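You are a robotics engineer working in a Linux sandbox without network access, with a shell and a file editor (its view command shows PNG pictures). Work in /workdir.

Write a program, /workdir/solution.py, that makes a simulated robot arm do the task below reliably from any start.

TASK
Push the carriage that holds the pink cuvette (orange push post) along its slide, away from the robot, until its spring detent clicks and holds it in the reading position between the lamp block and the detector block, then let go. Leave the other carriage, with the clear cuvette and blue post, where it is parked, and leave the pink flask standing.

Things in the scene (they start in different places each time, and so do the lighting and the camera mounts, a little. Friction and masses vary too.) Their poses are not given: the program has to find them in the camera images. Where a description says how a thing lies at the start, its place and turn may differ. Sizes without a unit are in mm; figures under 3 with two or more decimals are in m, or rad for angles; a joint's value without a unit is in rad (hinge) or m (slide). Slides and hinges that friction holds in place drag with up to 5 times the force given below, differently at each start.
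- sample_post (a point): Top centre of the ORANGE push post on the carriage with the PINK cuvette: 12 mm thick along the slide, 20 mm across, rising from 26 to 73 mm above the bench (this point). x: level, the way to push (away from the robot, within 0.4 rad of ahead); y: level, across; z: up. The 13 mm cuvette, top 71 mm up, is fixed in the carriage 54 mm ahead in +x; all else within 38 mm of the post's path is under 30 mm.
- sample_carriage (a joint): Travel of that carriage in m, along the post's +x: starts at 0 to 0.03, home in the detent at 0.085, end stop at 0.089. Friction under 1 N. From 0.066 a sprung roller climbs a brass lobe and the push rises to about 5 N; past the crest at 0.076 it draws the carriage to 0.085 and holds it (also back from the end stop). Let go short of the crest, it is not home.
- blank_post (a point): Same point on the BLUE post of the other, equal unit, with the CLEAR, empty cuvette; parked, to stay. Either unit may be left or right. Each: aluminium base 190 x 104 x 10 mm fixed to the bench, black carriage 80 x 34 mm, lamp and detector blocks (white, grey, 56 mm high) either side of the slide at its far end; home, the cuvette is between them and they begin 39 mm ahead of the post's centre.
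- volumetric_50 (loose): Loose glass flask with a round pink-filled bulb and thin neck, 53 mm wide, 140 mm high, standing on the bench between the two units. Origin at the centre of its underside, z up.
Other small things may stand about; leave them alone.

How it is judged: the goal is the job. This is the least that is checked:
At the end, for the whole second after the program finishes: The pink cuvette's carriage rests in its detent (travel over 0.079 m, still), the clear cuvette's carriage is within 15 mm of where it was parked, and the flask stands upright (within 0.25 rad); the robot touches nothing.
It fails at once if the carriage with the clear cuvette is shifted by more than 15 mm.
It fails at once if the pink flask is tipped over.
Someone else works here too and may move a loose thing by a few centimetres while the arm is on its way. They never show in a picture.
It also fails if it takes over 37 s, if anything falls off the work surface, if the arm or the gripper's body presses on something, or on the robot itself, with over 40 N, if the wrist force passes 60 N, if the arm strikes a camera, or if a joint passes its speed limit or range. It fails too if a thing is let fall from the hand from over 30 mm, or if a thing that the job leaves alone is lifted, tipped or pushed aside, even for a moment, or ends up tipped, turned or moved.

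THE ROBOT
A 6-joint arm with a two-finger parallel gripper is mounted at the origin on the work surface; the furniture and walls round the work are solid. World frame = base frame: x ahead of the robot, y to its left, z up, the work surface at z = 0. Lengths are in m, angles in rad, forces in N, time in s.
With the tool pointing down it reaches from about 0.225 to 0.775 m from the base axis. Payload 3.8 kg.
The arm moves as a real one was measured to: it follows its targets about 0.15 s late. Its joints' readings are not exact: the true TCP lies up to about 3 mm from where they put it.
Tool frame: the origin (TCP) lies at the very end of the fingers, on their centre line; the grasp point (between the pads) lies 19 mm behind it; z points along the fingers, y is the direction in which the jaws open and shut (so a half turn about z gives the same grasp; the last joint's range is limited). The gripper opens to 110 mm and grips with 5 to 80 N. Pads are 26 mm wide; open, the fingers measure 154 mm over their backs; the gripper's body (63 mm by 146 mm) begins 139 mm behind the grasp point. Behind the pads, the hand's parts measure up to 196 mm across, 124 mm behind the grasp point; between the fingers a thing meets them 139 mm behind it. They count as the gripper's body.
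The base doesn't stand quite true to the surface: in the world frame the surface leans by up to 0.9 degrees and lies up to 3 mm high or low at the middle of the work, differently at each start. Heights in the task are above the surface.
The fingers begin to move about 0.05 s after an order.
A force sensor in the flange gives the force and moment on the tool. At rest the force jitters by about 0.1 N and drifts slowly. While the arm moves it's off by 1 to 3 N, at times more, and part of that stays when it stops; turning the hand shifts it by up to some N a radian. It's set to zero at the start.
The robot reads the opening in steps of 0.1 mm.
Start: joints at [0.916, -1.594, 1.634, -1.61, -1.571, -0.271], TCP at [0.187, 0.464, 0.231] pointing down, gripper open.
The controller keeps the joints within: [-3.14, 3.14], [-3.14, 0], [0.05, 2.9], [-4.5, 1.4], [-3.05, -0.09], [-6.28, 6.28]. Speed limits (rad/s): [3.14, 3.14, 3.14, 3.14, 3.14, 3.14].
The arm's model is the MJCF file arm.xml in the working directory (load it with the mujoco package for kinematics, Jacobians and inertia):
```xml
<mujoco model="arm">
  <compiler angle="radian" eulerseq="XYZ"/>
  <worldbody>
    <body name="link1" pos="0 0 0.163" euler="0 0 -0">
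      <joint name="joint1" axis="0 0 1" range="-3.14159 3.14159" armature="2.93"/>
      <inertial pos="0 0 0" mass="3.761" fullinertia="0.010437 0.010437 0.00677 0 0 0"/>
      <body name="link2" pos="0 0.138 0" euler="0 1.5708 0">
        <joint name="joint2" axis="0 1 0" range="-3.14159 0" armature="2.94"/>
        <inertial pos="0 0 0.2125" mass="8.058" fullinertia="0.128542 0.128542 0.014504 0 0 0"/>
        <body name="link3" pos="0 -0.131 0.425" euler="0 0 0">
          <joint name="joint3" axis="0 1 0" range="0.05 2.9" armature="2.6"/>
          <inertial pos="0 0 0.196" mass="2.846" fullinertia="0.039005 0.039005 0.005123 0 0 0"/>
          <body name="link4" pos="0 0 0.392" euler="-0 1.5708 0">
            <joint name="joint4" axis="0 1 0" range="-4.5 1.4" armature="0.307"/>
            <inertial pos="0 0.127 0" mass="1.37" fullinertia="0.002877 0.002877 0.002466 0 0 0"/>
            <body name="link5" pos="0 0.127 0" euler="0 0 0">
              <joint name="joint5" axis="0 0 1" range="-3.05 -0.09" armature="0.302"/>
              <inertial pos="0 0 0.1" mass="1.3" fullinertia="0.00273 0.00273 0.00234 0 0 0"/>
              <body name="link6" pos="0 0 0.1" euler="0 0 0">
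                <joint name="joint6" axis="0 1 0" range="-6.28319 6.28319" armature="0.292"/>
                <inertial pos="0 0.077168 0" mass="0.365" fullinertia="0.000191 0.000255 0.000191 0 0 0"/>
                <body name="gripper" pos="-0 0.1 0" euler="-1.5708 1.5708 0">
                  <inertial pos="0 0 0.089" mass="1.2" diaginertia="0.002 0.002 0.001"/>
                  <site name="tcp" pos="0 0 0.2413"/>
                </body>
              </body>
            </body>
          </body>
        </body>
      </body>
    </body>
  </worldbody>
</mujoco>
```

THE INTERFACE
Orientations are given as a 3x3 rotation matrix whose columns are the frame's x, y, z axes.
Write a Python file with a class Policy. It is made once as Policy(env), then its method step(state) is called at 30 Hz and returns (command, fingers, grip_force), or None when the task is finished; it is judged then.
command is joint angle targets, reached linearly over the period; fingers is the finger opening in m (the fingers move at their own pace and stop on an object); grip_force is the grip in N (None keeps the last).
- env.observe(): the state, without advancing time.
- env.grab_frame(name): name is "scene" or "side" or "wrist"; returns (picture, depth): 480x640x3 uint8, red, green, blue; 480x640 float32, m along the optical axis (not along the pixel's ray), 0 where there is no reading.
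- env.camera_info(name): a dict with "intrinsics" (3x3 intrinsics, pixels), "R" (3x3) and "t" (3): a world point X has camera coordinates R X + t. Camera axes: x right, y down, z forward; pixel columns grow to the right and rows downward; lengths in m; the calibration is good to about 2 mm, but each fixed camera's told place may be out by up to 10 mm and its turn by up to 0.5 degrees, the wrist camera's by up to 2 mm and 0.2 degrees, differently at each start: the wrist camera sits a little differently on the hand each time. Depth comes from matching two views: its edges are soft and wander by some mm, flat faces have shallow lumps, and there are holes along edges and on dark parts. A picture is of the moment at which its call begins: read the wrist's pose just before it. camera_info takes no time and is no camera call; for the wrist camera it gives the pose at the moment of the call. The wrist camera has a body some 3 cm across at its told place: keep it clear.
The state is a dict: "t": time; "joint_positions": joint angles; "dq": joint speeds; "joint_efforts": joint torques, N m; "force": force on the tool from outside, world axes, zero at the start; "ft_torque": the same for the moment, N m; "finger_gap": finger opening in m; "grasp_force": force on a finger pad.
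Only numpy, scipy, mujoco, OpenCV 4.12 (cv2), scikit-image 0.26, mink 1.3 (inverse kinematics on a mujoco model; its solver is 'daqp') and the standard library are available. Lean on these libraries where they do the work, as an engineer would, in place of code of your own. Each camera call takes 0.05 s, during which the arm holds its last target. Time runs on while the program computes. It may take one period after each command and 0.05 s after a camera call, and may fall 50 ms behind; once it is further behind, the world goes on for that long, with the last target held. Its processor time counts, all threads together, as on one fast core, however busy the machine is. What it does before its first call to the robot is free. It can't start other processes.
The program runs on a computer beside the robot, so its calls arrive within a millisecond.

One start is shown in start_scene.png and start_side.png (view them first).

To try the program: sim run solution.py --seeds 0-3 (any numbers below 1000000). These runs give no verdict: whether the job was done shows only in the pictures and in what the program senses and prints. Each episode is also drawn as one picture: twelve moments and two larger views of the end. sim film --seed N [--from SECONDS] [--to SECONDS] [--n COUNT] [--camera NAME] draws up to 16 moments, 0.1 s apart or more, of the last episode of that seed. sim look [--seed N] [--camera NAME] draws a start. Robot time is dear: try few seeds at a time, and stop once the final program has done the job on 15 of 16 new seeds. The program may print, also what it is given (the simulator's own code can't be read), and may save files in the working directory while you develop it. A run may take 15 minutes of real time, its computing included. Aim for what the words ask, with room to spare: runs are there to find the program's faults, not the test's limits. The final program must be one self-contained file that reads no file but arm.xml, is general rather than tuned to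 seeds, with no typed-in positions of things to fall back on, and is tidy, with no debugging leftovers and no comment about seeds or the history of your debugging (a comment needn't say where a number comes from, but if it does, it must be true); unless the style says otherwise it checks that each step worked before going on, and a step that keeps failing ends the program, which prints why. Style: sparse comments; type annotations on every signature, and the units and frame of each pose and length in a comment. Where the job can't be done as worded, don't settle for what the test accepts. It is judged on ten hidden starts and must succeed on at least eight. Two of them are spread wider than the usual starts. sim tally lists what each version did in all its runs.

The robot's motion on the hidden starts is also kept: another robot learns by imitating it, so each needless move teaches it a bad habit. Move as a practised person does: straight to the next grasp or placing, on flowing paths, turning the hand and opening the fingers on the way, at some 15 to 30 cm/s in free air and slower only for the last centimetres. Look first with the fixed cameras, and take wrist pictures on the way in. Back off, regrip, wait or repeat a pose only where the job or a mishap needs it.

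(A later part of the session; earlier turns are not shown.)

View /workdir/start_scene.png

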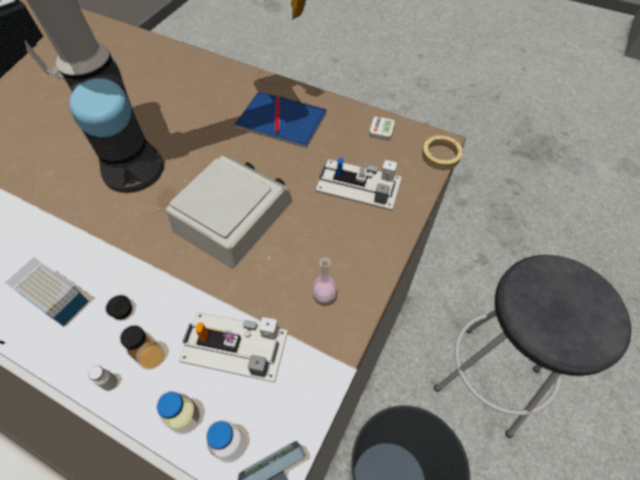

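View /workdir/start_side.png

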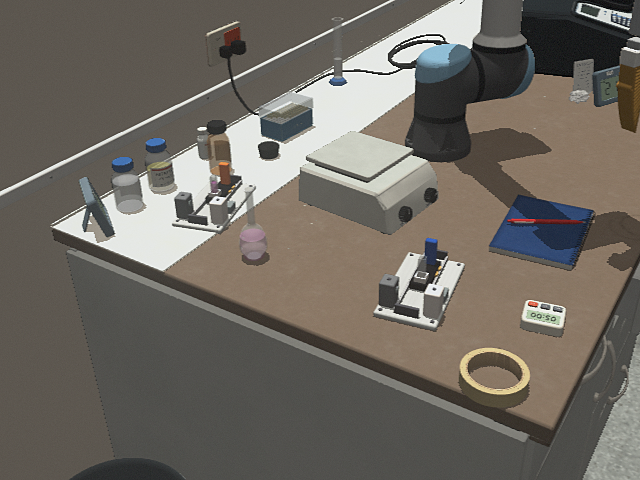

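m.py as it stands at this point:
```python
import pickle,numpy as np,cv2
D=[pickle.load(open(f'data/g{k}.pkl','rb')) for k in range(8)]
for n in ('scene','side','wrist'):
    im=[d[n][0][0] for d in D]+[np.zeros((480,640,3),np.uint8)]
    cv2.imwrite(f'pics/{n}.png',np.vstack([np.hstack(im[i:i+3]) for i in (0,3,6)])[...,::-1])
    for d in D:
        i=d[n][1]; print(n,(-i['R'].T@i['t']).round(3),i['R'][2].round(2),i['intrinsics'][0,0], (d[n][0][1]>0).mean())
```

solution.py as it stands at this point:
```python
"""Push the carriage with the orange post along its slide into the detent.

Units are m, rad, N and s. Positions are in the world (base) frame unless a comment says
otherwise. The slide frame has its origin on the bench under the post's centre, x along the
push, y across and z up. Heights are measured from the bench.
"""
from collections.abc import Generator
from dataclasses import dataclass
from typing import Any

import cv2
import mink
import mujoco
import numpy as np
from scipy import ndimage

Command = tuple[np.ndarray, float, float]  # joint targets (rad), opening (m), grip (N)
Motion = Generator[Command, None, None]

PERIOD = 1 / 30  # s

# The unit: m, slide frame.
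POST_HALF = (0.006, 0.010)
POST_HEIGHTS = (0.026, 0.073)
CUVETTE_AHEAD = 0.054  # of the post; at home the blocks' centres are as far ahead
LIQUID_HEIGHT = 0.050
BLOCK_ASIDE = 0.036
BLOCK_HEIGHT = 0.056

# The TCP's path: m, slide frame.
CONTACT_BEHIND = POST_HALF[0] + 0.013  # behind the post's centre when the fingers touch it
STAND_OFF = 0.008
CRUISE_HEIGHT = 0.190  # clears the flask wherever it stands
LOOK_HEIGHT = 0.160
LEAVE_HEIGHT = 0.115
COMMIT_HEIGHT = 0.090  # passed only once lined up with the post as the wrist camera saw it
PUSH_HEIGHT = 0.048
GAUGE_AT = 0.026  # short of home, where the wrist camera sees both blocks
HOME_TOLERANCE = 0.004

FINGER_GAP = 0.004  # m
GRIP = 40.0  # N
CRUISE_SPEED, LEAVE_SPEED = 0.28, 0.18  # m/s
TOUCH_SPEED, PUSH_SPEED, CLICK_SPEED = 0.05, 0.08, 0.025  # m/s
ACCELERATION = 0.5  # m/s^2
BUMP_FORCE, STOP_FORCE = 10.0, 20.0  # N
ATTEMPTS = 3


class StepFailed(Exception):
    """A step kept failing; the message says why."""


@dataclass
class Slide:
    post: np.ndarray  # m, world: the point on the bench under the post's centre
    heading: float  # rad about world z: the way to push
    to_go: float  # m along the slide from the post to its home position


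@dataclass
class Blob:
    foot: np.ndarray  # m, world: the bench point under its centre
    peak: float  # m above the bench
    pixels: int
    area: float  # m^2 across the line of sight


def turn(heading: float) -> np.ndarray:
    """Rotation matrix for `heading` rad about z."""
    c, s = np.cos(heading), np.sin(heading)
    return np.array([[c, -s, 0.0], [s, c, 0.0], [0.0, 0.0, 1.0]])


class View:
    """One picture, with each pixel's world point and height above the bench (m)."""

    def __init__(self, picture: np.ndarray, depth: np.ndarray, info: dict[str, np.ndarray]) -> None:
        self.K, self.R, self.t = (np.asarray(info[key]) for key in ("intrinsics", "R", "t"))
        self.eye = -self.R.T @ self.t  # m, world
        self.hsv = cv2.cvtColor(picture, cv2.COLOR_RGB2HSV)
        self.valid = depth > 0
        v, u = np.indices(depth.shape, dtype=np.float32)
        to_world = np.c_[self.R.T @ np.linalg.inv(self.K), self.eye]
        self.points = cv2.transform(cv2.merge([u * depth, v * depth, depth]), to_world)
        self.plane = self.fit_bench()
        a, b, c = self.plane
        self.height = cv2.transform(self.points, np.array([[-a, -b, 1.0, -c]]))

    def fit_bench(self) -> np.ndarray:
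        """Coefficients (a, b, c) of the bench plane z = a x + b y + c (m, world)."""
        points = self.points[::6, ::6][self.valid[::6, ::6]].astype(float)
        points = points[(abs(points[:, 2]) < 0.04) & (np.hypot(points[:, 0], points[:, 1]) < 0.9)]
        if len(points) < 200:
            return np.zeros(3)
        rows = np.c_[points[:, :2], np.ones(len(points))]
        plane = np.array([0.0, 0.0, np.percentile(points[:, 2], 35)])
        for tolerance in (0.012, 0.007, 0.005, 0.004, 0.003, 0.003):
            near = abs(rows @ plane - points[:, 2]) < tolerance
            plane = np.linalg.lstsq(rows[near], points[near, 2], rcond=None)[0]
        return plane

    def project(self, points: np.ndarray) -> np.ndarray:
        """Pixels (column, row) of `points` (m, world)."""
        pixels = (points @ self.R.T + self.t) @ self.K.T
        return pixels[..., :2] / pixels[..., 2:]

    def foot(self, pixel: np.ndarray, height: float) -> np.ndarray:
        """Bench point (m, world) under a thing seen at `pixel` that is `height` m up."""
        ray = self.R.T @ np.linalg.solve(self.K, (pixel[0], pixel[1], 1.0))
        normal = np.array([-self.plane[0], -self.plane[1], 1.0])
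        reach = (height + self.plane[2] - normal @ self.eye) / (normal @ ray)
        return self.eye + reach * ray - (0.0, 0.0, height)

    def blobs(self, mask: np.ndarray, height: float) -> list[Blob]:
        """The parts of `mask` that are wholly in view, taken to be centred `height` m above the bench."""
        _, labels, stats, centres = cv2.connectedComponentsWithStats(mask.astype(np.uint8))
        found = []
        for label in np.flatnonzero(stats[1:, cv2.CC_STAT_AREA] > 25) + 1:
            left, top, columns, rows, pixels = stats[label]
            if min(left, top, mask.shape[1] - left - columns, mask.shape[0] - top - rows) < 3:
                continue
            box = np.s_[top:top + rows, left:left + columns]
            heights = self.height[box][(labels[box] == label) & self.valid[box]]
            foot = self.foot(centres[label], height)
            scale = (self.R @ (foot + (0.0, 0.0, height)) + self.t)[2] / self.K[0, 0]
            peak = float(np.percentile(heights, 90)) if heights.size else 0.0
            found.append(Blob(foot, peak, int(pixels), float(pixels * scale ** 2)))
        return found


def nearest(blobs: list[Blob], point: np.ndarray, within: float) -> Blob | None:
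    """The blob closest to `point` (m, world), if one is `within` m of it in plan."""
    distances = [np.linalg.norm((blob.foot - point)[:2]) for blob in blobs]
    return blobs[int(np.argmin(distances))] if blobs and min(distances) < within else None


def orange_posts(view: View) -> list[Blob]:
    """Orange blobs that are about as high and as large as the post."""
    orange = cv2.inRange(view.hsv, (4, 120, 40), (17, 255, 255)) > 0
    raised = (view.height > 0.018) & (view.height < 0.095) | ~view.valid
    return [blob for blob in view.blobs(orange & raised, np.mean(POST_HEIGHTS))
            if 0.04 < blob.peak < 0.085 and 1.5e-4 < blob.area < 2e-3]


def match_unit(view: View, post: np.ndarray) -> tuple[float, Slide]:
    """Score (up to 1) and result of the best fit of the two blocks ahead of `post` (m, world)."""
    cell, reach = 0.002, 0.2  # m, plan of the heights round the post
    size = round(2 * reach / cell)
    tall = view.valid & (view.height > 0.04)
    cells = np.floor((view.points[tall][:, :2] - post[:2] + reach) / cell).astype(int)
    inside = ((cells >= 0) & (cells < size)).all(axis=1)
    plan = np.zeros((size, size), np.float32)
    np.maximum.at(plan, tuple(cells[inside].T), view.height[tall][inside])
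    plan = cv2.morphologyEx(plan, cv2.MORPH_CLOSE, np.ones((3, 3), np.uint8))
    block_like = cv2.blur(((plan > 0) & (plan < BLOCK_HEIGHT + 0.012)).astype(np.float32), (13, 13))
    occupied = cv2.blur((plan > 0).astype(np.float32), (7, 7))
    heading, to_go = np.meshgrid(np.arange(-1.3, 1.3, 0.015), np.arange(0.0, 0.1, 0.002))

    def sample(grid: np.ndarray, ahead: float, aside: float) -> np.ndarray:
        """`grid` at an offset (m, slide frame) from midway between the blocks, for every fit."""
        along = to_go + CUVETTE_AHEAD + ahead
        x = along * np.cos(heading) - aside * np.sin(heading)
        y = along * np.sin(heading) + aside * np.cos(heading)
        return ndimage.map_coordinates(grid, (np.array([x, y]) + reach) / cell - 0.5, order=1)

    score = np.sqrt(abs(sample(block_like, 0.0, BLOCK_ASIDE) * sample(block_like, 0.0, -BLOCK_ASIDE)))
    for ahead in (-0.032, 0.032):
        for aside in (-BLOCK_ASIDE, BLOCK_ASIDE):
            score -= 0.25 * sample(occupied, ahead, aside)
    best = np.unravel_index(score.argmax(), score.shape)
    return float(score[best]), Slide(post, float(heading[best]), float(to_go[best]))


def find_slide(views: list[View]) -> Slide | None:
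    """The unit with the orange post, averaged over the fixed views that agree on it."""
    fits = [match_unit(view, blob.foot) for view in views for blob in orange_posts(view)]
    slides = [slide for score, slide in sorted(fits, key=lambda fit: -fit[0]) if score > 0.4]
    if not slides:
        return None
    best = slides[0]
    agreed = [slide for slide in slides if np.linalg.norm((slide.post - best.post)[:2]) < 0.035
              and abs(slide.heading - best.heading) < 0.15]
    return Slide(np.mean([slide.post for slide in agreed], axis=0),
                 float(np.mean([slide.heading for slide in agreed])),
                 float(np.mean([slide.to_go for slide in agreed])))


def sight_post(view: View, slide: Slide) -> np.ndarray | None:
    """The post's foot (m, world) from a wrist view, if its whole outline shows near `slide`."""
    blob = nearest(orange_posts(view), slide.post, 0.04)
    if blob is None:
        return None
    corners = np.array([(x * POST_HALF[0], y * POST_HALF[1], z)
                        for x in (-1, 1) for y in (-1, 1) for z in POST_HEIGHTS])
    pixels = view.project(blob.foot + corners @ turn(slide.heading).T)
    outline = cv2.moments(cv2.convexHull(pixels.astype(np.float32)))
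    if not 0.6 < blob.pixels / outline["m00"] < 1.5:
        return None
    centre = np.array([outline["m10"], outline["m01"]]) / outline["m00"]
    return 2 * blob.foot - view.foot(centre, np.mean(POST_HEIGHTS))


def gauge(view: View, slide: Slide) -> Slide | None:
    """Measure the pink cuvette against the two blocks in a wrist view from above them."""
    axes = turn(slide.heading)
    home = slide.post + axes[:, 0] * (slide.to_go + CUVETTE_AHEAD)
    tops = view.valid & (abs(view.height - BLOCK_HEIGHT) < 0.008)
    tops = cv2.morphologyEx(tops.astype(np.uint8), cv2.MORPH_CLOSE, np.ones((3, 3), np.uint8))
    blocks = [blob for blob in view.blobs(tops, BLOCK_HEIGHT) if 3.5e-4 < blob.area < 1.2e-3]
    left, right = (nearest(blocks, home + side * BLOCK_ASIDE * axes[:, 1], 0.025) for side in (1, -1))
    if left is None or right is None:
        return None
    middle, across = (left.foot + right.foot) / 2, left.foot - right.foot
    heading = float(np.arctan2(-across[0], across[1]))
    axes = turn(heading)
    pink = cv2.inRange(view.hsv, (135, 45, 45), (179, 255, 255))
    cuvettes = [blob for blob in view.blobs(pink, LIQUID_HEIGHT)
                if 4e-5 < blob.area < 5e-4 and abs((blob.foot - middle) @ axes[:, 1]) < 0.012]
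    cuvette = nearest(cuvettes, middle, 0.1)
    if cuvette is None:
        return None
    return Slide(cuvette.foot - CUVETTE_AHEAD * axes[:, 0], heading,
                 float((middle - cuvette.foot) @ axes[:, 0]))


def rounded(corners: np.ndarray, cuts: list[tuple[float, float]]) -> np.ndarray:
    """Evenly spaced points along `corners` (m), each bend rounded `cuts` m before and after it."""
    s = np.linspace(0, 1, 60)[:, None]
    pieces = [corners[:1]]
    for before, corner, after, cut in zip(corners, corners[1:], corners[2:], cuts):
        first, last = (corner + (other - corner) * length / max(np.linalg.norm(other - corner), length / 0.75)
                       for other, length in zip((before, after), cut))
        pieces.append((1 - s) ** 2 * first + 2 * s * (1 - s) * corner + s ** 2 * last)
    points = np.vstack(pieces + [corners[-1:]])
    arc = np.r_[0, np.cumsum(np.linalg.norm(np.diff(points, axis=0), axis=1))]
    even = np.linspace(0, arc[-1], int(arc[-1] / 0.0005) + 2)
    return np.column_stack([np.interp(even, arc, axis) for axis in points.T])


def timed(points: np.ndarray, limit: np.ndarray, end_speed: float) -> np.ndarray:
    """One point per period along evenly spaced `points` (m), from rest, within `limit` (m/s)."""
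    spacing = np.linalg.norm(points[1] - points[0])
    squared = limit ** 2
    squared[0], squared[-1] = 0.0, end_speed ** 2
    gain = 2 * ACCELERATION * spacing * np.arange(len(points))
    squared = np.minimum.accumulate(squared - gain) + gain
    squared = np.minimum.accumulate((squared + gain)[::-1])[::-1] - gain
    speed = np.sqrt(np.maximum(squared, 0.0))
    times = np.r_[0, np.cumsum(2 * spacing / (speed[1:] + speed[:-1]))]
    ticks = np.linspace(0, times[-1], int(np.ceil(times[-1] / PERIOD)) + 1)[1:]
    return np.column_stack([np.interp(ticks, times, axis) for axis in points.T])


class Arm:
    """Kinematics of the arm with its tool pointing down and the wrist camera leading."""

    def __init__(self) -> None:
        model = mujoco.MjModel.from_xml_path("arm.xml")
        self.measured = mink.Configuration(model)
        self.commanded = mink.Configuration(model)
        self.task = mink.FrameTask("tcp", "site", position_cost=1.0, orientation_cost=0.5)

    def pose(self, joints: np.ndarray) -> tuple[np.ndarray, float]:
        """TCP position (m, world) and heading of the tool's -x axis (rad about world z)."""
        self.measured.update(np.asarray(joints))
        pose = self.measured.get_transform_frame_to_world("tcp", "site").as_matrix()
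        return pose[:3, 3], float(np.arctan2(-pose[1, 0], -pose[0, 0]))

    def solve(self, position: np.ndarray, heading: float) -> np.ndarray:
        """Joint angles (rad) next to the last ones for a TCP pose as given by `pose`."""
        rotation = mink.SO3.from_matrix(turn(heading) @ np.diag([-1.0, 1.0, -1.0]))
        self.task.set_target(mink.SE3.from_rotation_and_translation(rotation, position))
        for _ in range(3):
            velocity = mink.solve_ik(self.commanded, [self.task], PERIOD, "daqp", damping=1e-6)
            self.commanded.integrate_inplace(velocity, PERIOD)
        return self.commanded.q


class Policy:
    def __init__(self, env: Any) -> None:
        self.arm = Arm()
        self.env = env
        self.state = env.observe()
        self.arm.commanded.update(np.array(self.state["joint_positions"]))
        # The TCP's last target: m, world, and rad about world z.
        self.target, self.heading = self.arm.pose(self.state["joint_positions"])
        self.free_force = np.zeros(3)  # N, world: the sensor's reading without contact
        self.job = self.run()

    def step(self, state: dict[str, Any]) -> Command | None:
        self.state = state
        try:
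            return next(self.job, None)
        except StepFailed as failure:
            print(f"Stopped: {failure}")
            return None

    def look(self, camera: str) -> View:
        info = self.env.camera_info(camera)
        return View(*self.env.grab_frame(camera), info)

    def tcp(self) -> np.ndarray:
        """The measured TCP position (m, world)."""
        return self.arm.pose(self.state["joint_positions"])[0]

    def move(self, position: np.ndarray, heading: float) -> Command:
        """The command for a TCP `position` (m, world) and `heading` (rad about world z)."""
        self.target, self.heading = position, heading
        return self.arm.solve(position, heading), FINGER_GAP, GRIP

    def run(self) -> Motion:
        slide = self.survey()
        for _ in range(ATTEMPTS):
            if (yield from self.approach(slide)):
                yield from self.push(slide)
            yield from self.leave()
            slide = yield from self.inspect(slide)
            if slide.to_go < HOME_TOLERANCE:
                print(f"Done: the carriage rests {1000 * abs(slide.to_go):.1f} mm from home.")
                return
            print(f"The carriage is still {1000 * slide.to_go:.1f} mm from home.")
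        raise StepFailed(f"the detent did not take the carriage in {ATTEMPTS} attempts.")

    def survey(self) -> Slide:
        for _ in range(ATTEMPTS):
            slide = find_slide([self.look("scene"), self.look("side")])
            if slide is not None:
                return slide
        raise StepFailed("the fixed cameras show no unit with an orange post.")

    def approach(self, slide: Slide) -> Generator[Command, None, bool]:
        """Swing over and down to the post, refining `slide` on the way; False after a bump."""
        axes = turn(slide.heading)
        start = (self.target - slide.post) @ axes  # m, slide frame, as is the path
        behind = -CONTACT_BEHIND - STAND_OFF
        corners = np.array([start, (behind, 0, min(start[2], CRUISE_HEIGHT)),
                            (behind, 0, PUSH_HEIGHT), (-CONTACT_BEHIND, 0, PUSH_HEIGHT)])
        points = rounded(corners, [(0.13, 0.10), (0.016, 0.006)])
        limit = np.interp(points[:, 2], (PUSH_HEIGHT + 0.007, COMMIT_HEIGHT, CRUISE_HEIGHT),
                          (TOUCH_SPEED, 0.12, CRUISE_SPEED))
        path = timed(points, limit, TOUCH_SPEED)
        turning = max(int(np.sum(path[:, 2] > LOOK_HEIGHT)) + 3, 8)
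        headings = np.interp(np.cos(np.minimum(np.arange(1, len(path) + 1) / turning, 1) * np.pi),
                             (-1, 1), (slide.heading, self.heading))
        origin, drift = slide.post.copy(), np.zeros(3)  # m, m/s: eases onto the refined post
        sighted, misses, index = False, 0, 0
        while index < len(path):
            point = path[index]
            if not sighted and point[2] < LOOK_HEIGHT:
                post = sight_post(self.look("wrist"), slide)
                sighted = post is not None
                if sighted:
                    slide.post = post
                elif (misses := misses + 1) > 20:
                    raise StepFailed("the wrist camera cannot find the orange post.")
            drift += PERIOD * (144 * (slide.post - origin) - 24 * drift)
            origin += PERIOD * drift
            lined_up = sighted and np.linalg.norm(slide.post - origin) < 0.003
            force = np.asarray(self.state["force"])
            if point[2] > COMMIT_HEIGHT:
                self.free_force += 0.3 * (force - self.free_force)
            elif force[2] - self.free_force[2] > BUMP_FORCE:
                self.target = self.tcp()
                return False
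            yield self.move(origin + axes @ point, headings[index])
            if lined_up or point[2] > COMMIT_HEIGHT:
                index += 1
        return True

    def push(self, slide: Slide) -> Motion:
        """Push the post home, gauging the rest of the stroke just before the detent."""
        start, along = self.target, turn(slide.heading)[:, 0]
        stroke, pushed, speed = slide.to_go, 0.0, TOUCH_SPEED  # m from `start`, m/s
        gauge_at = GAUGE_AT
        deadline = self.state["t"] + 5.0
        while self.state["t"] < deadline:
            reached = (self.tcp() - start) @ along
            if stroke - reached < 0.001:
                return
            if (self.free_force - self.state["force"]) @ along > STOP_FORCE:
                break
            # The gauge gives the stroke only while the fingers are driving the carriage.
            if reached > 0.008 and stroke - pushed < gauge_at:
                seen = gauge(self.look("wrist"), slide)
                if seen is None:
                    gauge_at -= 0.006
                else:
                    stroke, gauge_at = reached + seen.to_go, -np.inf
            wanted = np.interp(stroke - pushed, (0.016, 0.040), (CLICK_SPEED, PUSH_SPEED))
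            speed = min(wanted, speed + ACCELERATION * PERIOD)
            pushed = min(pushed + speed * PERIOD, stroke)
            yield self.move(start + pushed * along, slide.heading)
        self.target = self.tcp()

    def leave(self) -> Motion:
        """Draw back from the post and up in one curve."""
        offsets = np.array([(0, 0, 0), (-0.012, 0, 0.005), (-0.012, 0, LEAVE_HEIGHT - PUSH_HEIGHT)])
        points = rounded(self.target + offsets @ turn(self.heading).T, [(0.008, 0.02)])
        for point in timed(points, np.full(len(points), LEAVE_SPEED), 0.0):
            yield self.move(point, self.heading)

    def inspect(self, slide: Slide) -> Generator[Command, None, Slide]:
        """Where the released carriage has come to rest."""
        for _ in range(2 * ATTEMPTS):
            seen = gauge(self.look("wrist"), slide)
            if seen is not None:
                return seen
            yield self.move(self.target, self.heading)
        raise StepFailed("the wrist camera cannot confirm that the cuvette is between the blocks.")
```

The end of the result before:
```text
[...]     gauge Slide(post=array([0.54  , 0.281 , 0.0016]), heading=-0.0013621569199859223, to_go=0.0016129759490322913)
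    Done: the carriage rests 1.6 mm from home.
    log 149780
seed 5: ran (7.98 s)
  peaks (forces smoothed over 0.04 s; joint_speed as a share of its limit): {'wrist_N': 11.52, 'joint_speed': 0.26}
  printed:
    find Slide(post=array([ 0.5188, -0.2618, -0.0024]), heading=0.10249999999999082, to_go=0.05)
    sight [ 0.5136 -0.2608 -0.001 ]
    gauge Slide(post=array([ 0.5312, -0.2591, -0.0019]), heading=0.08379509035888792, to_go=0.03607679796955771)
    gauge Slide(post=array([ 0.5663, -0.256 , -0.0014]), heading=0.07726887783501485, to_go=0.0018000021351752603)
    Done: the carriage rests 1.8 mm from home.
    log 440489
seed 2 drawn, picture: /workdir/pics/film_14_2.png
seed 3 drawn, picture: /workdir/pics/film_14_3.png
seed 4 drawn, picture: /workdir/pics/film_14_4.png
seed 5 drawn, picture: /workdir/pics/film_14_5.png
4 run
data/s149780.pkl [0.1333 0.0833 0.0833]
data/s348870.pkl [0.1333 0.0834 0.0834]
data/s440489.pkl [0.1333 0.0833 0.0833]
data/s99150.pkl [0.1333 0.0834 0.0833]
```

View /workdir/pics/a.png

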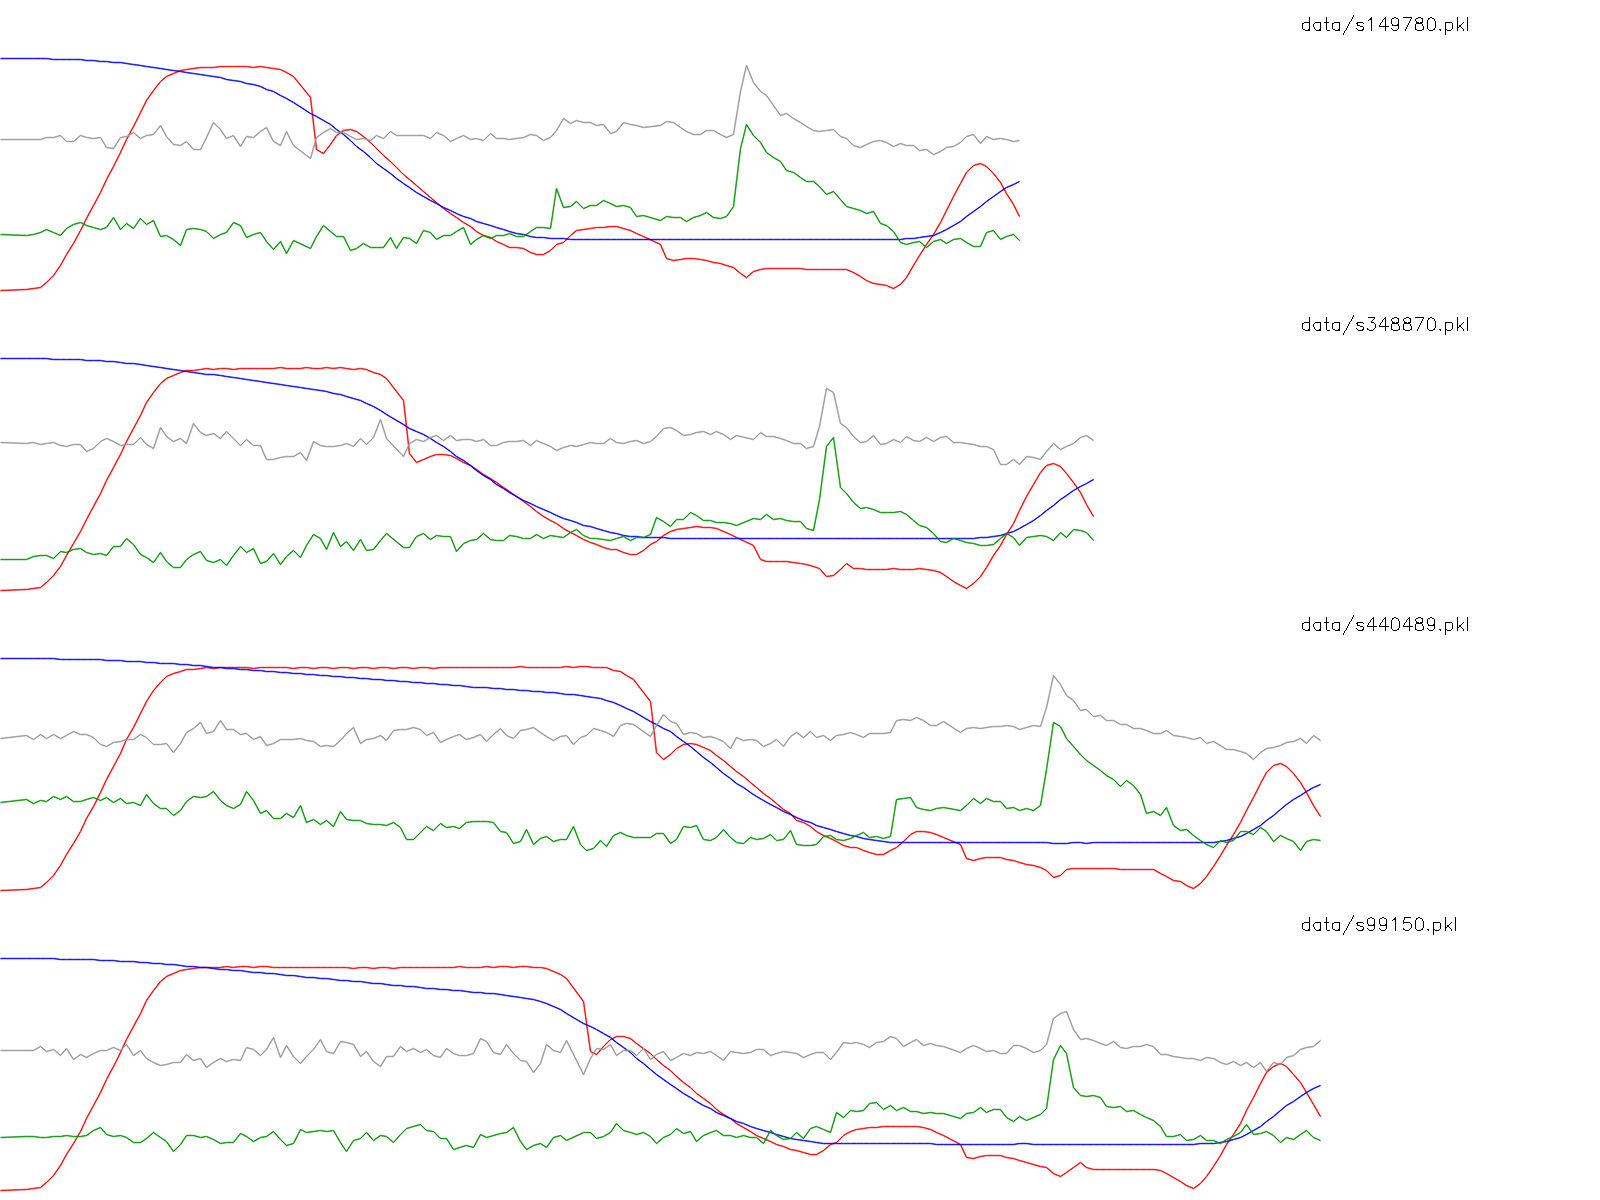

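```bash
cd /workdir; cat > t5.py <<'E'
from solution import *
import pickle,glob,itertools
np.set_printoptions(precision=4,suppress=True,linewidth=160)
arm=Arm()
def pert(im,g,c,h): return np.clip((im*(1-h)+h*160)*g*np.array([1+c,1,1-c]),0,255).astype(np.uint8)
for f in sorted(glob.glob('data/s*.pkl'))+sorted(glob.glob('data/r*.pkl')):
    log,fr=pickle.load(open(f,'rb'))
    if len(fr)>5: fr=[fr[i] for i in (0,1,2,4,6)]
    def ev(*a):
        V=[View(pert(x[1][0],*a),x[1][1],x[2]) for x in fr]
        sl=find_slide(V[:2])
        if sl is None: return None,None,None,None
        return sl,sight_post(V[2],sl),gauge(V[3],sl),gauge(V[4],sl)
    s0,p0,g0,e0=ev(1,0,0)
    print(f,'post-tcp in contact',(g0.post-arm.pose(fr[3][3]['joint_positions'])[0])@turn(g0.heading))
    for a in itertools.product((.55,1,1.45),(-.12,0,.12),(0,.15)):
        s,p,g,e=ev(*a)
        err=[None if s is None else np.linalg.norm(s.post-s0.post),None if p is None else np.linalg.norm(p-p0),g and abs(g.to_go-g0.to_go),e and abs(e.to_go-e0.to_go)]
        if any(x is None or x>l for x,l in zip(err,(.012,.0015,.001,.001))): print('   ',a,[x and round(float(x),4) for x in err])
E
python3 t5.py
```

View /workdir/pics/film_14_3.png

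```text
data/s149780.pkl post-tcp in contact [ 0.019  -0.0001 -0.0491]
    (0.55, -0.12, 0.15) [None, None, None, None]
    (1, -0.12, 0.15) [None, None, None, None]
    (1.45, -0.12, 0.15) [None, None, None, None]
data/s348870.pkl post-tcp in contact [ 0.0173  0.0006 -0.0491]
    (1.45, -0.12, 0) [0.0035, None, 0.0, 0.0002]
    (1.45, -0.12, 0.15) [0.0025, None, 0.0, 0.0005]
    (1.45, 0, 0) [0.0027, None, 0.0, 0.0002]
    (1.45, 0, 0.15) [0.0026, None, 0.0001, 0.0006]
    (1.45, 0.12, 0.15) [0.0025, None, 0.0001, 0.0003]
data/s440489.pkl post-tcp in contact [ 0.0202  0.0005 -0.049 ]
    (0.55, -0.12, 0) [0.0006, None, 0.0014, 0.0023]
    (0.55, -0.12, 0.15) [0.0046, None, None, None]
    (0.55, 0, 0) [0.0007, 0.0018, 0.0002, 0.0]
    (0.55, 0.12, 0) [0.0021, 0.0017, 0.0002, 0.0002]
    (1, -0.12, 0) [0.0007, 0.0001, 0.0015, 0.0022]
    (1, -0.12, 0.15) [0.0048, 0.0004, None, None]
    (1.45, -0.12, 0.15) [0.0088, None, 0.0002, 0.0006]
data/s99150.pkl post-tcp in contact [ 0.0188  0.0003 -0.0473]
    (0.55, -0.12, 0) [0.0011, None, 0.0002, 0.0002]
    (0.55, -0.12, 0.15) [0.0043, None, 0.0001, 0.0003]
    (0.55, 0, 0) [0.0008, None, 0.0, 0.0]
data/r380905.pkl post-tcp in contact [ 0.0177 -0.0003 -0.05  ]
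    (0.55, -0.12, 0) [0.0032, None, 0.0001, 0.0002]
    (0.55, -0.12, 0.15) [0.0037, None, 0.0, 0.0003]
    (0.55, 0, 0.15) [0.0011, None, 0.0, 0.0]
    (1, -0.12, 0.15) [0.0038, None, 0.0, 0.0003]
    (1, 0, 0.15) [0.0011, None, 0.0, 0.0]
    (1.45, -0.12, 0.15) [0.0037, None, 0.0, 0.0003]
    (1.45, 0, 0.15) [0.0027, None, 0.0, 0.0]
data/r637619.pkl post-tcp in contact [ 0.0175  0.0003 -0.0481]
    (1.45, -0.12, 0) [0.0016, None, 0.0001, 0.0005]
    (1.45, -0.12, 0.15) [0.0011, None, 0.0, 0.0005]
    (1.45, 0, 0.15) [0.0011, None, 0.0001, 0.0007]
    (1.45, 0.12, 0.15) [0.0014, None, 0.0, 0.0003]
```

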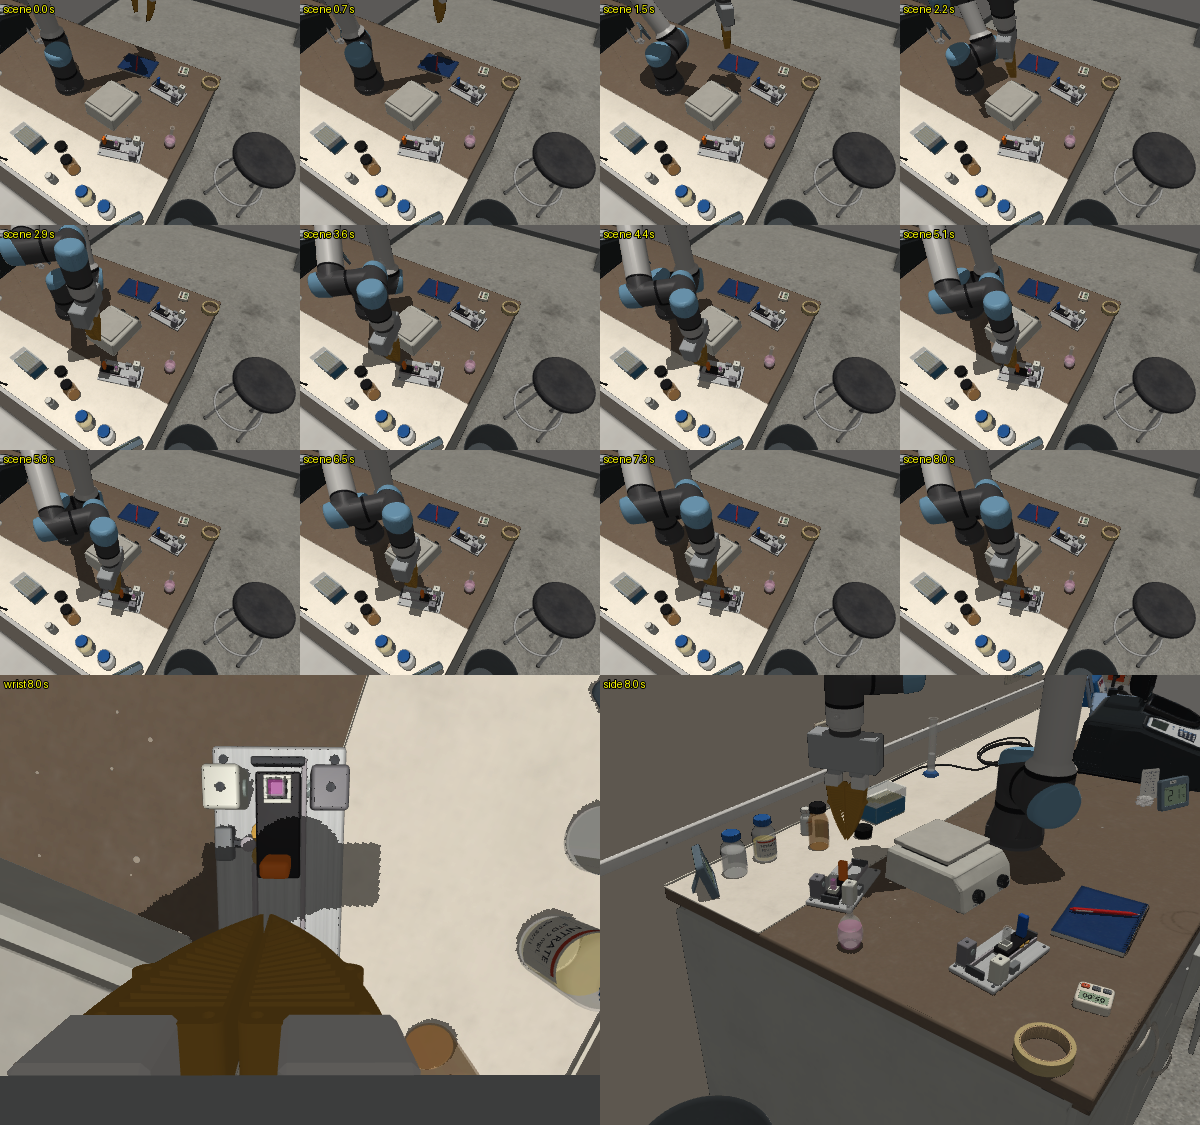

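```bash
cd /workdir; cp solution.py v1.py; python3 - <<'E'
s=open('solution.py').read()
def rep(a,b):
    global s
    assert s.count(a)==1,a
    s=s.replace(a,b)
old=s[s.index("def sight_post"):s.index("def gauge")]
rep(old,'''def sight_post(view: View, slide: Slide) -> np.ndarray | None:
    """The post's foot (m, world), from the cuvette, which the fingers hide less from the wrist."""
    ahead = CUVETTE_AHEAD * turn(slide.heading)[:, 0]
    cuvette = nearest(pink_cuvettes(view), slide.post + ahead, 0.04)
    return None if cuvette is None else cuvette.foot - ahead


''')
rep("def match_unit",'''def pink_cuvettes(view: View) -> list[Blob]:
    """Pink blobs that are about as high and as large as the cuvette's liquid seen from above."""
    pink = cv2.inRange(view.hsv, (132, 45, 35), (179, 255, 255))
    return [blob for blob in view.blobs(pink, LIQUID_HEIGHT)
            if 0.035 < blob.peak < 0.085 and 4e-5 < blob.area < 4e-4]


def match_unit''')
rep('''    pink = cv2.inRange(view.hsv, (135, 45, 45), (179, 255, 255))
    cuvettes = [blob for blob in view.blobs(pink, LIQUID_HEIGHT)
                if 4e-5 < blob.area < 5e-4 and abs((blob.foot - middle) @ axes[:, 1]) < 0.012]
    cuvette = nearest(cuvettes, middle, 0.1)
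''','''    in_line = [blob for blob in pink_cuvettes(view) if abs((blob.foot - middle) @ axes[:, 1]) < 0.012]
    cuvette = nearest(in_line, middle, 0.1)
''')
rep("(4, 120, 40), (17, 255, 255)","(4, 105, 35), (18, 255, 255)")
rep("POST_HALF = (0.006, 0.010)\nPOST_HEIGHTS = (0.026, 0.073)\n","POST_THICKNESS = 0.012\nPOST_MID_HEIGHT = 0.050\n")
rep("np.mean(POST_HEIGHTS)","POST_MID_HEIGHT")
rep("POST_HALF[0] + 0.013","POST_THICKNESS / 2 + 0.013")
rep("STAND_OFF = 0.008","STAND_OFF = 0.007")
rep("HOME_TOLERANCE = 0.004","OVERTRAVEL = 0.0015  # past home, well short of the end stop\nHOME_TOLERANCE = 0.004")
rep("stroke, pushed, speed = slide.to_go, 0.0,","stroke, pushed, speed = slide.to_go + OVERTRAVEL, 0.0,")
rep("reached + seen.to_go, -np.inf","reached + seen.to_go + OVERTRAVEL, -np.inf")
rep("GAUGE_AT = 0.026  # short of home,","GAUGE_AT = 0.027  # short of the stroke's end,")
rep("cannot find the orange post.","cannot find the pink cuvette.")
open('solution.py','w').write(s)
E
cat > t6.py <<'E'
from solution import *
import v1,pickle,glob
np.set_printoptions(precision=1,suppress=True)
for f in sorted(glob.glob('data/[rs]*.pkl')):
    log,fr=pickle.load(open(f,'rb'))
    V=[View(*x[1],x[2]) for x in fr[:3]];sl=find_slide(V[:2])
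    print(f,1e3*(sight_post(V[2],sl)-v1.sight_post(v1.View(*fr[2][1],fr[2][2]),sl))@turn(sl.heading),[(round(b.peak,3),round(b.area*1e6)) for b in pink_cuvettes(V[2])])
for k in range(8):
  d=pickle.load(open(f'data/g{k}.pkl','rb'))
  V=[View(*d[n][0],d[n][1]) for n in ('scene','side')]
  print(k,[[(round(match_unit(v,b.foot)[0],2),round(b.area*1e6)) for b in orange_posts(v)] for v in V])
E
python3 t6.py; python3 t5.py
```

```text
data/r380905.pkl [-0.4 -0.5 -1.1] [(0.061, 119)]
data/r637619.pkl [-0.7 -0.3 -0.1] [(0.065, 165)]
data/s149780.pkl [-0.7  1.4 -0.3] [(0.065, 152)]
data/s348870.pkl [-1. -0. -0.] [(0.065, 170)]
data/s440489.pkl [-0.3  0.4 -0. ] [(0.063, 235), (0.044, 68), (0.062, 134)]
data/s99150.pkl [ 0.2 -0.8  0.5] [(0.062, 130)]
0 [[(0.84, 865)], [(0.08, 1389), (0.88, 697)]]
1 [[(0.85, 674)], [(0.0, 1890), (0.58, 932)]]
2 [[(0.89, 733), (0.09, 1147)], [(0.03, 167), (0.0, 651), (0.77, 879)]]
3 [[(0.92, 823), (0.12, 807)], [(0.07, 812), (0.88, 853)]]
4 [[(0.96, 480), (0.07, 965)], [(0.13, 272), (0.04, 1228), (0.81, 835)]]
5 [[(0.92, 676)], [(0.03, 1088), (0.97, 887)]]
6 [[(0.8, 658), (0.16, 1469)], [(0.83, 905)]]
7 [[(0.86, 548), (0.14, 1134)], [(0.0, 285), (0.85, 571)]]
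data/s149780.pkl post-tcp in contact [ 0.019  -0.0001 -0.0491]
    (0.55, -0.12, 0) [0.0024, 0.0027, 0.0001, 0.0006]
    (0.55, -0.12, 0.15) [0.005, 0.0039, 0.0001, 0.0008]
    (0.55, 0, 0.15) [0.0004, 0.0016, 0.0001, 0.0002]
    (1, -0.12, 0) [0.0024, 0.0027, 0.0001, 0.0007]
    (1, -0.12, 0.15) [0.005, 0.0039, 0.0001, 0.0008]
    (1, 0, 0.15) [0.0004, 0.0015, 0.0001, 0.0002]
    (1.45, -0.12, 0) [0.0023, 0.0025, 0.0001, 0.0005]
    (1.45, -0.12, 0.15) [0.005, 0.0032, 0.0001, 0.0005]
    (1.45, 0, 0.15) [0.0012, 0.0018, 0.0001, 0.0002]
data/s348870.pkl post-tcp in contact [ 0.0173  0.0006 -0.0491]
    (0.55, -0.12, 0.15) [0.0017, 0.0017, 0.0, 0.0004]
    (1, -0.12, 0.15) [0.0016, 0.0017, 0.0, 0.0003]
    (1.45, -0.12, 0.15) [0.0019, 0.0018, 0.0, 0.0005]
data/s440489.pkl post-tcp in contact [ 0.0202  0.0005 -0.049 ]
    (0.55, -0.12, 0) [0.0012, 0.0021, 0.0001, 0.0007]
    (0.55, -0.12, 0.15) [0.0013, 0.0024, 0.0002, 0.0009]
    (1, -0.12, 0) [0.0013, 0.0017, 0.0002, 0.0008]
    (1, -0.12, 0.15) [0.0013, 0.0025, 0.0002, 0.0009]
    (1.45, -0.12, 0.15) [0.0013, 0.0015, 0.0001, 0.0007]
data/s99150.pkl post-tcp in contact [ 0.0188  0.0003 -0.0473]
data/r380905.pkl post-tcp in contact [ 0.0177 -0.0003 -0.05  ]
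    (1.45, 0.12, 0) [0.0105, 0.0025, 0.0, 0.0001]
    (1.45, 0.12, 0.15) [0.0105, 0.0027, 0.0001, 0.0001]
data/r637619.pkl post-tcp in contact [ 0.0175  0.0003 -0.0481]
    (0.55, -0.12, 0) [0.0018, 0.0017, 0.0001, 0.0005]
    (0.55, -0.12, 0.15) [0.0014, 0.0021, 0.0002, 0.0006]
    (1, -0.12, 0) [0.0017, 0.0021, 0.0001, 0.0005]
    (1, -0.12, 0.15) [0.0012, 0.0021, 0.0001, 0.0006]
    (1.45, -0.12, 0) [0.0018, 0.0021, 0.0002, 0.0007]
    (1.45, -0.12, 0.15) [0.0012, 0.0021, 0.0001, 0.0006]
```

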